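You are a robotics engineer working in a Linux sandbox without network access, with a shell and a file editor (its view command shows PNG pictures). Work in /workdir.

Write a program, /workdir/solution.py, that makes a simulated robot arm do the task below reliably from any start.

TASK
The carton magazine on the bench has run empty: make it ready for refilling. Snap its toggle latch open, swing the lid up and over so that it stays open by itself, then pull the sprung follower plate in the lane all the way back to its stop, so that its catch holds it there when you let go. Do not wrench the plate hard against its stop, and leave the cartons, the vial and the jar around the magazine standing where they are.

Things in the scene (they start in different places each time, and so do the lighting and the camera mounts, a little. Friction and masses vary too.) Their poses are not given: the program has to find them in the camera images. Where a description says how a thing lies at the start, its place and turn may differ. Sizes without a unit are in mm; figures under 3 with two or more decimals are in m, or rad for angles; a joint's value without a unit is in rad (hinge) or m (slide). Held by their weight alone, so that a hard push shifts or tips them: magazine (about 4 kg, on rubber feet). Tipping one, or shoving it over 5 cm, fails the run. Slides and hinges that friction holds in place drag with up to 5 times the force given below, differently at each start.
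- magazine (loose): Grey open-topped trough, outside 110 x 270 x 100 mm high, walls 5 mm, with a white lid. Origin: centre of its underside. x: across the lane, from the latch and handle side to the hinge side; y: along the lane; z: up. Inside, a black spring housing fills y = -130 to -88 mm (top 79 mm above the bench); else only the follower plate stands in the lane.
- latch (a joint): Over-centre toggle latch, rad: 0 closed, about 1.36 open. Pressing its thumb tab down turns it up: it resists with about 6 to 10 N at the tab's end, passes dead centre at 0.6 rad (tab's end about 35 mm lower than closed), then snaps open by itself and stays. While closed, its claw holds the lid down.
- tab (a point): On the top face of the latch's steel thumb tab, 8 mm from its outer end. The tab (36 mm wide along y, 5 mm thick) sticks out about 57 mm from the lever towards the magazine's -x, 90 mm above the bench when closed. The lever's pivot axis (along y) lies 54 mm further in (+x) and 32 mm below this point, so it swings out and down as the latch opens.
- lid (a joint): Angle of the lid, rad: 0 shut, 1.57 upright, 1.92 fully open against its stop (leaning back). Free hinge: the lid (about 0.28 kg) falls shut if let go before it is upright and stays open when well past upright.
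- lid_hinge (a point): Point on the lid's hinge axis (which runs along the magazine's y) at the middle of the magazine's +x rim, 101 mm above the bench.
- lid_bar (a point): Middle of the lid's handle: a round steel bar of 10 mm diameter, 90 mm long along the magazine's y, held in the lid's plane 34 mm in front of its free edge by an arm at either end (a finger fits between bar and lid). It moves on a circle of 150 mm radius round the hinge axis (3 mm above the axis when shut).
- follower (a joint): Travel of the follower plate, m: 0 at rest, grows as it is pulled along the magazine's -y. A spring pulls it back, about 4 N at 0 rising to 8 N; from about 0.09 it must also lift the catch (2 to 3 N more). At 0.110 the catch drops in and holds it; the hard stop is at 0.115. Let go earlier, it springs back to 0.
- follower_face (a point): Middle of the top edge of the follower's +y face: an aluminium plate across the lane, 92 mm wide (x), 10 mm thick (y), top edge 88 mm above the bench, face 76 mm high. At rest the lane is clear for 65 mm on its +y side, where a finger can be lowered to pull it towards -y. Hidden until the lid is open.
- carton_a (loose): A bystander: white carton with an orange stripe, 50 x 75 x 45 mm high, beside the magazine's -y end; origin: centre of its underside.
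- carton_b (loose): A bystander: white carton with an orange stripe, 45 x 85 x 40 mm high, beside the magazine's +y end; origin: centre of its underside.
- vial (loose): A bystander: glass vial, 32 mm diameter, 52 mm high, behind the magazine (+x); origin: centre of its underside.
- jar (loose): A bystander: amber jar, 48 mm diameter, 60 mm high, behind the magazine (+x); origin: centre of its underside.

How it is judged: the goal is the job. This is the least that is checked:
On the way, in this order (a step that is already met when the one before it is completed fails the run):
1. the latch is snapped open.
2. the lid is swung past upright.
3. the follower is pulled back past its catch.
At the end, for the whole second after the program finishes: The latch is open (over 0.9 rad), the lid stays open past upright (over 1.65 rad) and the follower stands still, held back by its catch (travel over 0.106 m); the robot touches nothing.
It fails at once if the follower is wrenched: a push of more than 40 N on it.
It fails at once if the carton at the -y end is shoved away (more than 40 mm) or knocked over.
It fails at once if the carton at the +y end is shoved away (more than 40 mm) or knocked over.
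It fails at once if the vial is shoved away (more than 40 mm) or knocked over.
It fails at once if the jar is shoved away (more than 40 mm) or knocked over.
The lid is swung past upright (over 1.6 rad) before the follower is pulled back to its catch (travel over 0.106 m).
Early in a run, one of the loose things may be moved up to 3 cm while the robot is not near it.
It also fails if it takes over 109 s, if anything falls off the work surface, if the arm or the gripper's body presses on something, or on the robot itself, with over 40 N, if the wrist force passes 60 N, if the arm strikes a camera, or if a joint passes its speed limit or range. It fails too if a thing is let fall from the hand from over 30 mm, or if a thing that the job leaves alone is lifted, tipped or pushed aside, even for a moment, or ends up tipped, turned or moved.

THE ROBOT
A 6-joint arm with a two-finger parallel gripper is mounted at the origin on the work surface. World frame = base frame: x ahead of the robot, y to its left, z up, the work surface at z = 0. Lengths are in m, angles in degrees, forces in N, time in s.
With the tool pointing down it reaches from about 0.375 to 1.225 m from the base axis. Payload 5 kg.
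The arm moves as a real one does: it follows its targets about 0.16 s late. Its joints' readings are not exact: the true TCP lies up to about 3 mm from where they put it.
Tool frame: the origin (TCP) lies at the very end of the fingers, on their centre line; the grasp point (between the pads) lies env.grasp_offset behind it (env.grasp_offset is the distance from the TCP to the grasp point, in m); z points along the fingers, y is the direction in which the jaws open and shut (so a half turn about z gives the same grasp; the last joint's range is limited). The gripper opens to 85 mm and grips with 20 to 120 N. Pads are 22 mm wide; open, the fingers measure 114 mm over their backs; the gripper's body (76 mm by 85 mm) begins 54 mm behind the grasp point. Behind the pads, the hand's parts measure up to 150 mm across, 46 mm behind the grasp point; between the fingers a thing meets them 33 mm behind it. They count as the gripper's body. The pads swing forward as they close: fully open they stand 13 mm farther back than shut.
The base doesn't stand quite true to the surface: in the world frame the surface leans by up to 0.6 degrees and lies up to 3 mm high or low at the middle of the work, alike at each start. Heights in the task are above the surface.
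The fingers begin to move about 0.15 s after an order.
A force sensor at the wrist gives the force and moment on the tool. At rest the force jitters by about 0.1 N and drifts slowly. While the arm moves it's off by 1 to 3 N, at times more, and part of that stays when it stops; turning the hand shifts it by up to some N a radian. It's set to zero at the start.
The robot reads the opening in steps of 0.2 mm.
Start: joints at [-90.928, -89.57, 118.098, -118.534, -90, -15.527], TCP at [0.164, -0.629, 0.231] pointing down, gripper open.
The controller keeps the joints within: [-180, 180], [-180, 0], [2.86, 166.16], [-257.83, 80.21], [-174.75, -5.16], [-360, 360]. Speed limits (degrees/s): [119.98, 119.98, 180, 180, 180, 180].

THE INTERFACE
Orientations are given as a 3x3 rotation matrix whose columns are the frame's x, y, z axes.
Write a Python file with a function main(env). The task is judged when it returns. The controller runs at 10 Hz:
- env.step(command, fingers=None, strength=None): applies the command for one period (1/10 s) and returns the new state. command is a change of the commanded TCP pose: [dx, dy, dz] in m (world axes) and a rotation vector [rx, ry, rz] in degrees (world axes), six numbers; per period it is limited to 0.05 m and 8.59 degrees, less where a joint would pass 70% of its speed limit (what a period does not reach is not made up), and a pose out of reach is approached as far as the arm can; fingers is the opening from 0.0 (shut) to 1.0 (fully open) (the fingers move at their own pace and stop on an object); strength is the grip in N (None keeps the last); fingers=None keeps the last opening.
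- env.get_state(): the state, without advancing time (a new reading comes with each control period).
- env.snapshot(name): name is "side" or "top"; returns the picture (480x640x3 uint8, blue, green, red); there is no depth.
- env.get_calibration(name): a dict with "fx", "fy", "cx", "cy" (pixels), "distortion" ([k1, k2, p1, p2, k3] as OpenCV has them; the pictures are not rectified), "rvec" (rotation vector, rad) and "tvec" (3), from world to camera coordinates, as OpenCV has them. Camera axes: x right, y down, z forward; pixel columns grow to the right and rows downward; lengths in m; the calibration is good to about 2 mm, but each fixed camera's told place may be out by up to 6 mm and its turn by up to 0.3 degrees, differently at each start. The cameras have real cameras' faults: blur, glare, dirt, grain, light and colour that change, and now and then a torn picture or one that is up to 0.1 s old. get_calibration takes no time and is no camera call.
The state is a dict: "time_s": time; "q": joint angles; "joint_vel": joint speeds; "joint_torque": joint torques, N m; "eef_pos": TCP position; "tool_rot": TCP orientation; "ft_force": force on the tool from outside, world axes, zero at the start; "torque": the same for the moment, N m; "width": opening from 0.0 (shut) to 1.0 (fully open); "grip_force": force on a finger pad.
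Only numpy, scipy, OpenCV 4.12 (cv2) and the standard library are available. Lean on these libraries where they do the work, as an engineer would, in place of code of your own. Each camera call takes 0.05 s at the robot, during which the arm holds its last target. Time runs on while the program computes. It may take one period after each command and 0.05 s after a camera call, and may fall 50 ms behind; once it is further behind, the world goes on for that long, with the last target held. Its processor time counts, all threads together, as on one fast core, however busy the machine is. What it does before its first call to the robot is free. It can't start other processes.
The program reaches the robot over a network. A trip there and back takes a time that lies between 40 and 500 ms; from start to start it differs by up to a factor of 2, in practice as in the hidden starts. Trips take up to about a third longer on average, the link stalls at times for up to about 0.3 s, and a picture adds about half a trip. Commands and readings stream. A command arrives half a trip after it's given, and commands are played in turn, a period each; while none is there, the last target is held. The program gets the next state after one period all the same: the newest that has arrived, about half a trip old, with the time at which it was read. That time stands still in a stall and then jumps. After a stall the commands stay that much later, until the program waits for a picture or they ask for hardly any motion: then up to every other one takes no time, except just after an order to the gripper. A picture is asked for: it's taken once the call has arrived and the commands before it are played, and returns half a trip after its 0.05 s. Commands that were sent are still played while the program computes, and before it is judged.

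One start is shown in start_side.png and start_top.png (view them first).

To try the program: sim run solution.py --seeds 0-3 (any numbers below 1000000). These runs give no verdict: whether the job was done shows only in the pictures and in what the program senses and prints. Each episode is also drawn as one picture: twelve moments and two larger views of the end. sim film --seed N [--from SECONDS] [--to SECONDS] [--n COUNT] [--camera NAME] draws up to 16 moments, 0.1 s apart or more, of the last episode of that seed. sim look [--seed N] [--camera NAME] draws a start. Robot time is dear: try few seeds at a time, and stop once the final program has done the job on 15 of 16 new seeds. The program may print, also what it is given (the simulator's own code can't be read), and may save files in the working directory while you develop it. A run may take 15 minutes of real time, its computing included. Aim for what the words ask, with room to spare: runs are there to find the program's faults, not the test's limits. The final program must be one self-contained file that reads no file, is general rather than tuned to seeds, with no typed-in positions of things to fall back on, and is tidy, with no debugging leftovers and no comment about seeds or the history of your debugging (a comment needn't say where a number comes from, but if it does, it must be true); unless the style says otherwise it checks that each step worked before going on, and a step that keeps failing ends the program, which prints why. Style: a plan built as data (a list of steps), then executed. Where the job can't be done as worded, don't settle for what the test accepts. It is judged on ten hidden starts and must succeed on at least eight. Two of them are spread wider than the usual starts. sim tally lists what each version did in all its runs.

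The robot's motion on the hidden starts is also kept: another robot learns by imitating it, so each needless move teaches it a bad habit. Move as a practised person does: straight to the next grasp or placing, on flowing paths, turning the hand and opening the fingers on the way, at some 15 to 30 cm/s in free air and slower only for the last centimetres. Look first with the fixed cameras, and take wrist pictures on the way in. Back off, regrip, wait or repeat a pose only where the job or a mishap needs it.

View /workdir/start_side.png

View /workdir/start_top.png

```bash
cd /workdir; ls -la; sim --help; nproc; python3 -V
```

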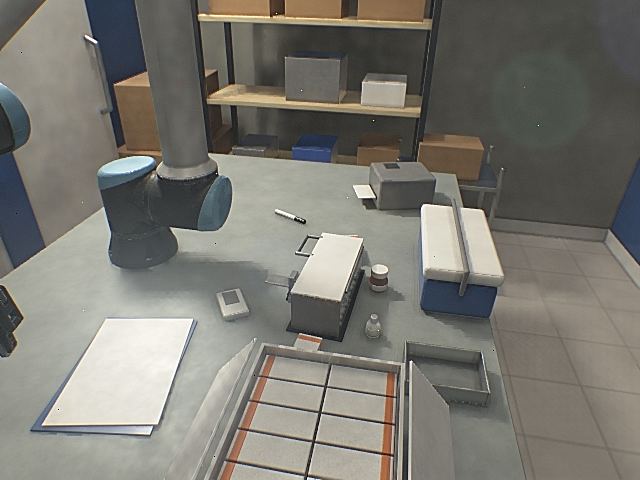

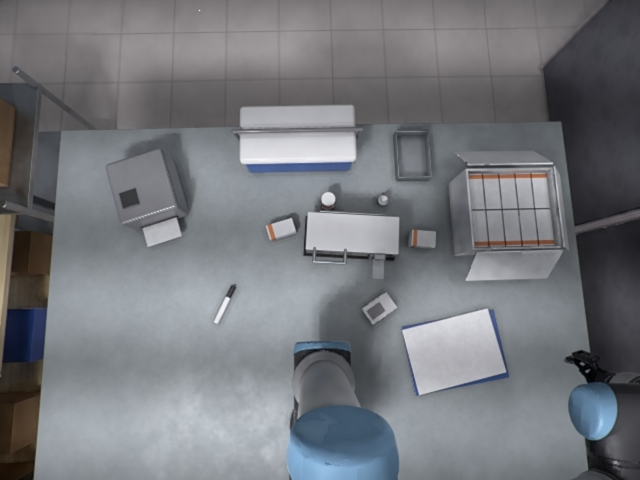

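```text
total 696
drwxr-xr-x  3 agent agent   4096 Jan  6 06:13 .
drwxr-xr-x 23 root  root    4096 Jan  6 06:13 ..
drwxr-xr-x  2 agent agent   4096 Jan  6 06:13 pics
-rw-r--r--  1 agent agent 418000 Jan  1  1970 start_side.png
-rw-r--r--  1 agent agent 275148 Jan  1  1970 start_top.png
usage: sim [-h] {run,look,film,tally} ...

positional arguments:
  {run,look,film,tally}

options:
  -h, --help            show this help message and exit
4
Python 3.13.15
```

```bash
cd /workdir; ls pics; for c in run look film tally; do sim $c --help; done; sim look --seed 1; ls -la . pics
```

```bash
cd /workdir; python3 -c "
import cv2
a=cv2.imread('start_top.png')[170:310,250:450];b=cv2.imread('start_side.png')[215:365,240:440]
cv2.imwrite('z.png',cv2.vconcat([cv2.resize(a,None,fx=5,fy=5,interpolation=cv2.INTER_CUBIC),cv2.resize(b,None,fx=5,fy=5,interpolation=cv2.INTER_CUBIC)]))"
```

View /workdir/z.png

```text
usage: sim run [-h] [--seeds SEEDS] [--film] program

positional arguments:
  program

options:
  -h, --help     show this help message and exit
  --seeds SEEDS
  --film
usage: sim look [-h] [--seed SEED] [--camera CAMERA]

options:
  -h, --help       show this help message and exit
  --seed SEED
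  --camera CAMERA
usage: sim film [-h] [--seed SEED] [--from START] [--to STOP] [--n N]
                [--camera CAMERA]

options:
  -h, --help       show this help message and exit
  --seed SEED
  --from START
  --to STOP
  --n N
  --camera CAMERA
usage: sim tally [-h] [program]

positional arguments:
  program

options:
  -h, --help  show this help message and exit
picture: /workdir/pics/look_1.png
.:
total 696
drwxr-xr-x  3 agent agent   4096 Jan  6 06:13 .
drwxr-xr-x 23 root  root    4096 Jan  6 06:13 ..
drwxr-xr-x  2 agent agent   4096 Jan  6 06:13 pics
-rw-r--r--  1 agent agent 418000 Jan  1  1970 start_side.png
-rw-r--r--  1 agent agent 275148 Jan  1  1970 start_top.png

pics:
total 440
drwxr-xr-x 2 agent agent   4096 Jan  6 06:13 .
drwxr-xr-x 3 agent agent   4096 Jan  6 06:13 ..
-rw-r--r-- 1 agent agent 438426 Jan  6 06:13 look_1.png
```

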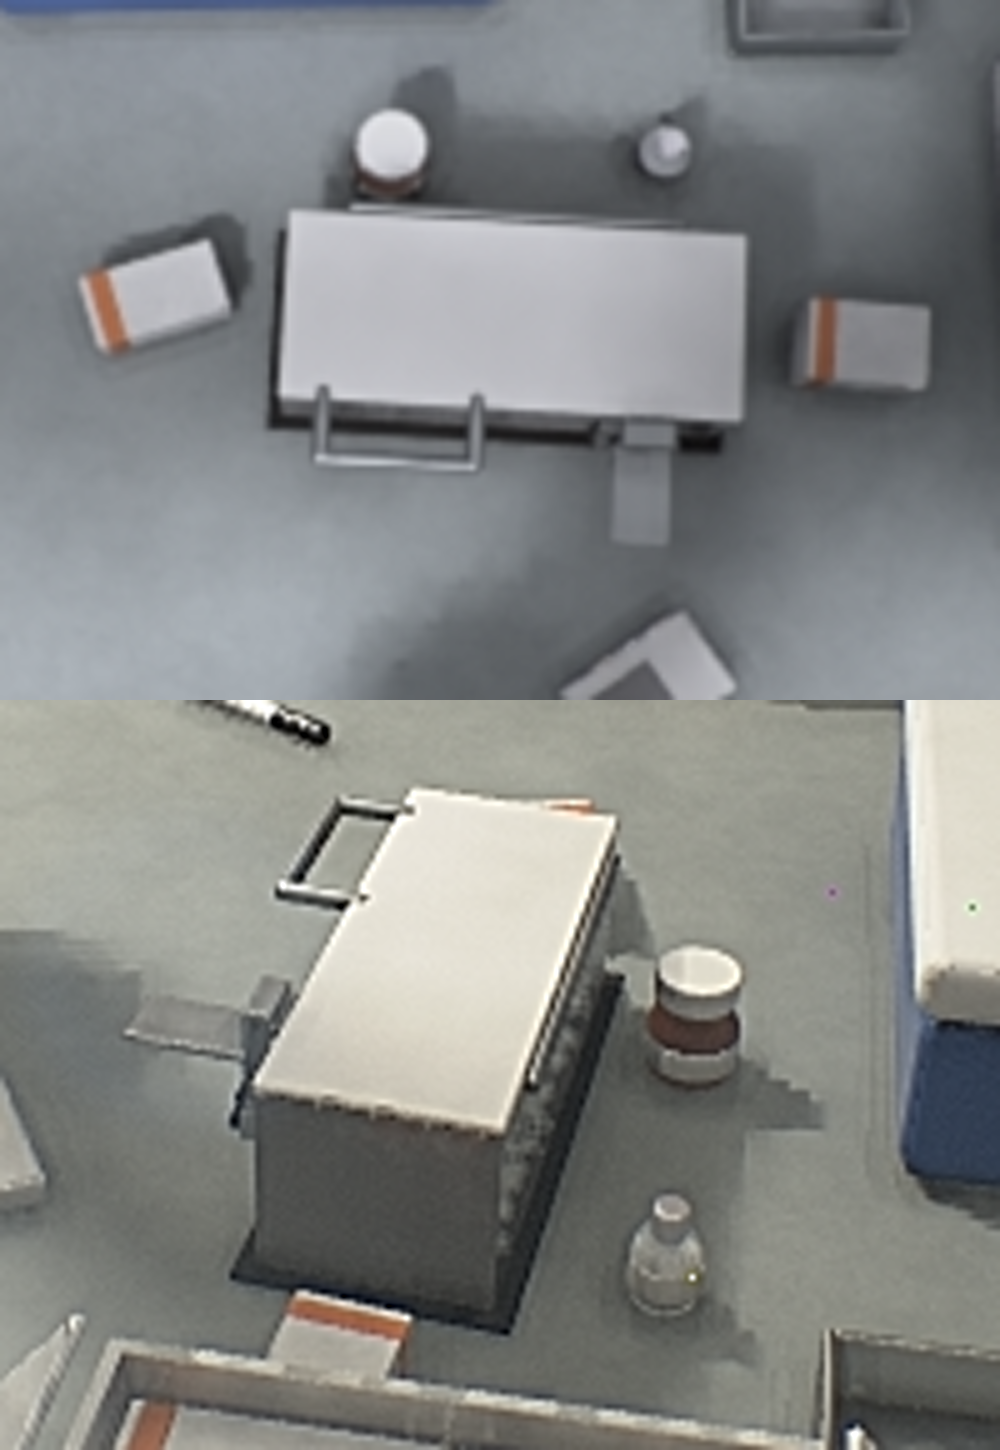

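View /workdir/pics/look_1.png

```bash
cd /workdir; mkdir -p data; cat > grab.py <<'E'
import numpy as np, pickle, time, os
def main(env):
    s=env.get_state()
    d={'s':s,'go':env.grasp_offset}
    for n in ('top','side'):
        d[n]=[env.snapshot(n) for _ in range(3)]
        d['cal_'+n]=env.get_calibration(n)
    print(env.get_state(), env.grasp_offset, d['cal_top'], d['cal_side'])
    pickle.dump(d,open('data/g_%d.pkl'%(time.time()*1000),'wb'))
E
time sim run grab.py --seeds 0-7; ls data
```

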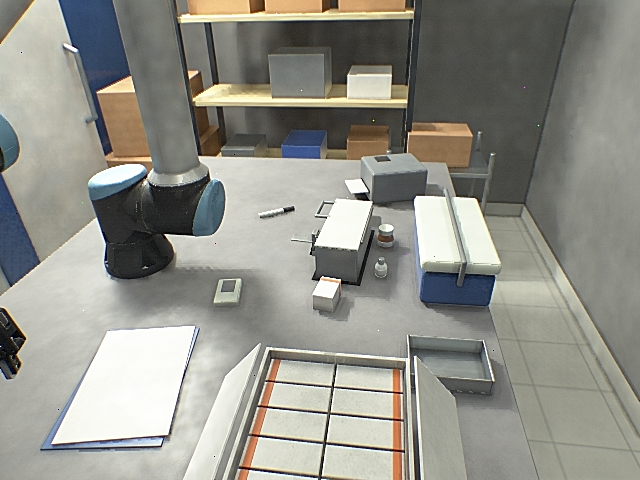

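```text
seed 0: ran (3.78 s)
  peaks (forces smoothed over 0.04 s; joint_speed as a share of its limit): {'wrist_N': 0.05, 'joint_speed': 0.0}
  printed:
    {'time_s': 2.35, 'q': array([ -90.92754586,  -89.57014328,  118.09863804, -118.53353233,
            -89.99917808,  -15.5263928 ]), 'joint_vel': array([ 0.08848156, -0.05512173,  0.01858769, -0.00883281,  0.02776476,
            0.06682603]), 'joint_torque': array([ 1.19444848e-01, -4.25388390e+01, -4.14122766e+01, -4.08957714e+00,
            5.99712591e-03, -1.03731709e-03]), 'eef_pos': array([ 0.16384291, -0.62902816,  0.23133612]), 'tool_rot': array([[ 2.52049883e-01, -9.67714243e-01,  1.29200438e-05],
           [-9.67714239e-01, -2.52049883e-01, -8.81428557e-05],
           [ 8.85535924e-05,  9.71348616e-06, -9.99999996e-01]]), 'ft_force': array([ 0.04672376, -0.1137501 ,  0.16110945]), 'torque': array([-0.00675778,  0.00127366,  0.00012396]), 'grip_force': 0.0, 'width': 1.0004683840749415} 0.0187 {'fx': 391.81, 'fy': 391.29, 'cx': 319.48, 'cy': 238.18, 'distortion': array([-0.05131,  0.06301, -0.00028,  0.00131, -0.0217 ]), 'rvec': array([ 2.13548296, -2.15027811,  0.17364929]), 'tvec': array([0.00360542, 0.54785768, 1.14283547])} {'fx': 432.1133333333333, 'fy': 431.56666666666666, 'cx': 324.15333333333336, 'cy': 239.78666666666666, 'distortion': array([-0.0562 ,  0.06441,  0.0006 ,  0.00081, -0.02084]), 'rvec': array([ 2.10199747,  0.16033824, -0.08031939]), 'tvec': array([-0.53768038,  0.03146995,  1.24711145])}
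seed 1: ran (3.54 s)
  peaks (forces smoothed over 0.04 s; joint_speed as a share of its limit): {'wrist_N': 0.05, 'joint_speed': 0.0}
  printed:
    {'time_s': 2.1333, 'q': array([ -90.92850411,  -89.57119035,  118.09869446, -118.53284374,
            -90.00175696,  -15.52740495]), 'joint_vel': array([-0.02557193,  0.02149988, -0.00902636, -0.02374186, -0.01612128,
           -0.0455843 ]), 'joint_torque': array([ 1.40977173e-01, -4.25339690e+01, -4.14127785e+01, -4.11265795e+00,
            1.17376995e-02, -6.71875922e-03]), 'eef_pos': array([ 0.16381942, -0.62902573,  0.23134551]), 'tool_rot': array([[ 2.52050793e-01, -9.67714006e-01, -3.21708831e-05],
           [-9.67714003e-01, -2.52050790e-01, -9.26849342e-05],
           [ 8.15838124e-05,  5.44935252e-05, -9.99999995e-01]]), 'ft_force': array([-0.04531601,  0.04149131,  0.08450816]), 'torque': array([-0.00613523,  0.00199341, -0.00155182]), 'grip_force': 0.0, 'width': 1.0004683840749415} 0.0187 {'fx': 391.81, 'fy': 391.29, 'cx': 319.48, 'cy': 238.18, 'distortion': array([-0.05131,  0.06301, -0.00028,  0.00131, -0.0217 ]), 'rvec': array([ 2.11453191, -2.15720424,  0.17733777]), 'tvec': array([0.02563489, 0.5436092 , 1.16164281])} {'fx': 432.1133333333333, 'fy': 431.56666666666666, 'cx': 324.15333333333336, 'cy': 239.78666666666666, 'distortion': array([-0.0562 ,  0.06441,  0.0006 ,  0.00081, -0.02084]), 'rvec': array([ 2.11926835,  0.12249058, -0.10317169]), 'tvec': array([-0.53606425,  0.0538706 ,  1.24353211])}
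seed 2: ran (3.24 s)
  peaks (forces smoothed over 0.04 s; joint_speed as a share of its limit): {'wrist_N': 0.05, 'joint_speed': 0.0}
  printed:
    {'time_s': 1.8583, 'q': array([ -90.92884496,  -89.57021701,  118.09756185, -118.53371622,
            -90.00105021,  -15.52652385]), 'joint_vel': array([-0.05589463,  0.03921802, -0.02464049, -0.09329492,  0.01861276,
            0.00623726]), 'joint_torque': array([ 1.37781753e-01, -4.25481671e+01, -4.14266504e+01, -4.10719597e+00,
           -4.23637153e-03, -9.59644639e-04]), 'eef_pos': array([ 0.16381899, -0.62904315,  0.23134899]), 'tool_rot': array([[ 2.52030155e-01, -9.67719381e-01, -2.01298609e-05],
           [-9.67719376e-01, -2.52030151e-01, -1.10889815e-04],
           [ 1.02236891e-04,  4.74276336e-05, -9.99999994e-01]]), 'ft_force': array([-0.18946951, -0.14355788, -0.02895704]), 'torque': array([ 0.00374365, -0.00064743,  0.00349598]), 'grip_force': 0.0, 'width': 1.0004683840749415} 0.0187 {'fx': 391.81, 'fy': 391.29, 'cx': 319.48, 'cy': 238.18, 'distortion': array([-0.05131,  0.06301, -0.00028,  0.00131, -0.0217 ]), 'rvec': array([ 2.1695671 , -2.13318008,  0.20407777]), 'tvec': array([-0.00829242,  0.55082106,  1.16792231])} {'fx': 432.1133333333333, 'fy': 431.56666666666666, 'cx': 324.15333333333336, 'cy': 239.78666666666666, 'distortion': array([-0.0562 ,  0.06441,  0.0006 ,  0.00081, -0.02084]), 'rvec': array([ 2.14333506,  0.15746734, -0.06878217]), 'tvec': array([-0.54730623,  0.02080861,  1.24666215])}
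seed 3: ran (3.46 s)
  peaks (forces smoothed over 0.04 s; joint_speed as a share of its limit): {'wrist_N': 0.05, 'joint_speed': 0.0}
  printed:
    {'time_s': 2.05, 'q': array([ -90.92847223,  -89.57037294,  118.09747085, -118.53410759,
            -90.00250735,  -15.52636482]), 'joint_vel': array([-0.05725592,  0.00547945,  0.06193438,  0.00820316,  0.05014316,
           -0.0406176 ]), 'joint_torque': array([ 1.04030972e-01, -4.25340904e+01, -4.14154142e+01, -4.11647770e+00,
           -3.49190152e-03, -8.55543889e-03]), 'eef_pos': array([ 0.16381566, -0.6290447 ,  0.2313525 ]), 'tool_rot': array([[ 2.52033764e-01, -9.67718440e-01, -4.57382341e-05],
           [-9.67718435e-01, -2.52033757e-01, -1.21616635e-04],
           [ 1.06163081e-04,  7.49132307e-05, -9.99999992e-01]]), 'ft_force': array([0.05245473, 0.11351202, 0.15684216]), 'torque': array([-0.00269595,  0.00023181,  0.00027515]), 'grip_force': 0.0, 'width': 1.0004683840749415} 0.0187 {'fx': 391.81, 'fy': 391.29, 'cx': 319.48, 'cy': 238.18, 'distortion': array([-0.05131,  0.06301, -0.00028,  0.00131, -0.0217 ]), 'rvec': array([ 2.17647684, -2.12699533,  0.13408307]), 'tvec': array([0.01418901, 0.52853931, 1.18277209])} {'fx': 432.1133333333333, 'fy': 431.56666666666666, 'cx': 324.15333333333336, 'cy': 239.78666666666666, 'distortion': array([-0.0562 ,  0.06441,  0.0006 ,  0.00081, -0.02084]), 'rvec': array([ 2.10997071,  0.15661646, -0.0779153 ]), 'tvec': array([-0.52467208,  0.03742058,  1.22332277])}
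seed 4: ran (3.3 s)
  peaks (forces smoothed over 0.04 s; joint_speed as a share of its limit): {'wrist_N': 0.05, 'joint_speed': 0.0}
  printed:
    {'time_s': 1.9083, 'q': array([ -90.92975655,  -89.57069176,  118.0993616 , -118.53241119,
            -89.99864191,  -15.52828126]), 'joint_vel': array([-0.03119477,  0.06452306,  0.03366006, -0.02682808, -0.06447381,
            0.07769067]), 'joint_torque': array([ 1.28484391e-01, -4.25275852e+01, -4.14176226e+01, -4.10471239e+00,
            2.98902772e-03, -8.05496456e-03]), 'eef_pos': array([ 0.16382156, -0.62902126,  0.23133192]), 'tool_rot': array([[ 2.52044441e-01, -9.67715660e-01,  2.26404202e-05],
           [-9.67715658e-01, -2.52044442e-01, -6.56748249e-05],
           [ 6.92609486e-05, -5.35651456e-06, -9.99999998e-01]]), 'ft_force': array([ 0.01894212, -0.08728535, -0.46412696]), 'torque': array([-0.0003888 ,  0.01043792, -0.00070718]), 'grip_force': 0.0, 'width': 1.0004683840749415} 0.0187 {'fx': 391.81, 'fy': 391.29, 'cx': 319.48, 'cy': 238.18, 'distortion': array([-0.05131,  0.06301, -0.00028,  0.00131, -0.0217 ]), 'rvec': array([ 2.14101008, -2.11758735,  0.16564335]), 'tvec': array([0.01356738, 0.54791524, 1.16366407])} {'fx': 432.1133333333333, 'fy': 431.56666666666666, 'cx': 324.15333333333336, 'cy': 239.78666666666666, 'distortion': array([-0.0562 ,  0.06441,  0.0006 ,  0.00081, -0.02084]), 'rvec': array([ 2.10875803,  0.19784986, -0.1103111 ]), 'tvec': array([-0.50416812,  0.03007153,  1.29445351])}
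seed 5: ran (3.38 s)
  peaks (forces smoothed over 0.04 s; joint_speed as a share of its limit): {'wrist_N': 0.05, 'joint_speed': 0.0}
  printed:
    {'time_s': 1.9833, 'q': array([ -90.92705582,  -89.57063687,  118.09795572, -118.53326028,
            -90.00187632,  -15.52628364]), 'joint_vel': array([-0.06380839,  0.04909165,  0.11601091, -0.02898951,  0.07744963,
           -0.05820355]), 'joint_torque': array([ 1.37464472e-01, -4.25416656e+01, -4.14273385e+01, -4.10352581e+00,
           -2.37641442e-02,  2.26788022e-02]), 'eef_pos': array([ 0.16383455, -0.62903142,  0.23134835]), 'tool_rot': array([[ 2.52056316e-01, -9.67712567e-01, -3.44214521e-05],
           [-9.67712563e-01, -2.52056312e-01, -1.03154137e-04],
           [ 9.11474104e-05,  5.93107234e-05, -9.99999994e-01]]), 'ft_force': array([ 0.01160202, -0.16424098, -0.06817385]), 'torque': array([-0.00385759,  0.00370168,  0.00262713]), 'grip_force': 0.0, 'width': 1.0004683840749415} 0.0187 {'fx': 391.81, 'fy': 391.29, 'cx': 319.48, 'cy': 238.18, 'distortion': array([-0.05131,  0.06301, -0.00028,  0.00131, -0.0217 ]), 'rvec': array([ 2.13653245, -2.16786002,  0.18660799]), 'tvec': array([0.01075964, 0.53717043, 1.15860278])} {'fx': 432.1133333333333, 'fy': 431.56666666666666, 'cx': 324.15333333333336, 'cy': 239.78666666666666, 'distortion': array([-0.0562 ,  0.06441,  0.0006 ,  0.00081, -0.02084]), 'rvec': array([ 2.10540106,  0.11960865, -0.09849787]), 'tvec': array([-0.52435782,  0.07456755,  1.24380091])}
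seed 6: ran (4.03 s)
  peaks (forces smoothed over 0.04 s; joint_speed as a share of its limit): {'wrist_N': 0.05, 'joint_speed': 0.0}
  printed:
    {'time_s': 2.5917, 'q': array([ -90.92907227,  -89.57035216,  118.09791872, -118.53361893,
            -89.99921812,  -15.5266217 ]), 'joint_vel': array([ 0.0338224 ,  0.00218965, -0.00040058,  0.08171053,  0.04714436,
            0.0132373 ]), 'joint_torque': array([ 1.14426685e-01, -4.25369694e+01, -4.14234678e+01, -4.09605234e+00,
           -3.84698075e-03, -5.99469554e-03]), 'eef_pos': array([ 0.16382583, -0.62903983,  0.23134639]), 'tool_rot': array([[ 2.52027969e-01, -9.67719951e-01,  1.19317362e-05],
           [-9.67719945e-01, -2.52027968e-01, -1.05841144e-04],
           [ 1.05431718e-04,  1.51283495e-05, -9.99999994e-01]]), 'ft_force': array([ 0.12583073,  0.05752748, -0.24655294]), 'torque': array([ 0.00151276,  0.00341901, -0.00298167]), 'grip_force': 0.0, 'width': 1.0004683840749415} 0.0187 {'fx': 391.81, 'fy': 391.29, 'cx': 319.48, 'cy': 238.18, 'distortion': array([-0.05131,  0.06301, -0.00028,  0.00131, -0.0217 ]), 'rvec': array([ 2.1656997 , -2.13747025,  0.1567441 ]), 'tvec': array([-0.00923667,  0.55069451,  1.16318786])} {'fx': 432.1133333333333, 'fy': 431.56666666666666, 'cx': 324.15333333333336, 'cy': 239.78666666666666, 'distortion': array([-0.0562 ,  0.06441,  0.0006 ,  0.00081, -0.02084]), 'rvec': array([ 2.09300072,  0.19963446, -0.07744381]), 'tvec': array([-0.52167155,  0.03461002,  1.26054836])}
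seed 7: ran (4.47 s)
  peaks (forces smoothed over 0.04 s; joint_speed as a share of its limit): {'wrist_N': 0.05, 'joint_speed': 0.0}
  printed:
    {'time_s': 3.0333, 'q': array([ -90.92831351,  -89.57111671,  118.09720906, -118.53325718,
            -90.00029846,  -15.52712729]), 'joint_vel': array([-0.05942624,  0.01419702,  0.04234977, -0.02086353,  0.00978209,
           -0.0140265 ]), 'joint_torque': array([ 1.34290229e-01, -4.25287053e+01, -4.14152800e+01, -4.11223649e+00,
            4.06481078e-03,  9.94814456e-03]), 'eef_pos': array([ 0.16382862, -0.62904204,  0.23136169]), 'tool_rot': array([[ 2.52049323e-01, -9.67714389e-01, -7.23433130e-06],
           [-9.67714382e-01, -2.52049320e-01, -1.24949069e-04],
           [ 1.19091603e-04,  3.84940947e-05, -9.99999992e-01]]), 'ft_force': array([ 0.00522722, -0.0566151 , -0.16484979]), 'torque': array([ 0.00128343,  0.00104708, -0.0054267 ]), 'grip_force': 0.0, 'width': 1.0004683840749415} 0.0187 {'fx': 391.81, 'fy': 391.29, 'cx': 319.48, 'cy': 238.18, 'distortion': array([-0.05131,  0.06301, -0.00028,  0.00131, -0.0217 ]), 'rvec': array([ 2.15869219, -2.09735302,  0.16800863]), 'tvec': array([0.00893394, 0.54310821, 1.14408409])} {'fx': 432.1133333333333, 'fy': 431.56666666666666, 'cx': 324.15333333333336, 'cy': 239.78666666666666, 'distortion': array([-0.0562 ,  0.06441,  0.0006 ,  0.00081, -0.02084]), 'rvec': array([ 2.12117563,  0.12175413, -0.10415012]), 'tvec': array([-0.51510518,  0.04843789,  1.26046357])}
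8 run
g_1799216053343.pkl
g_1799216055273.pkl
g_1799216055312.pkl
g_1799216055703.pkl
g_1799216065957.pkl
g_1799216068686.pkl
g_1799216068723.pkl
g_1799216070488.pkl

real	0m29.242s
user	0m0.037s
sys	0m0.013s
```

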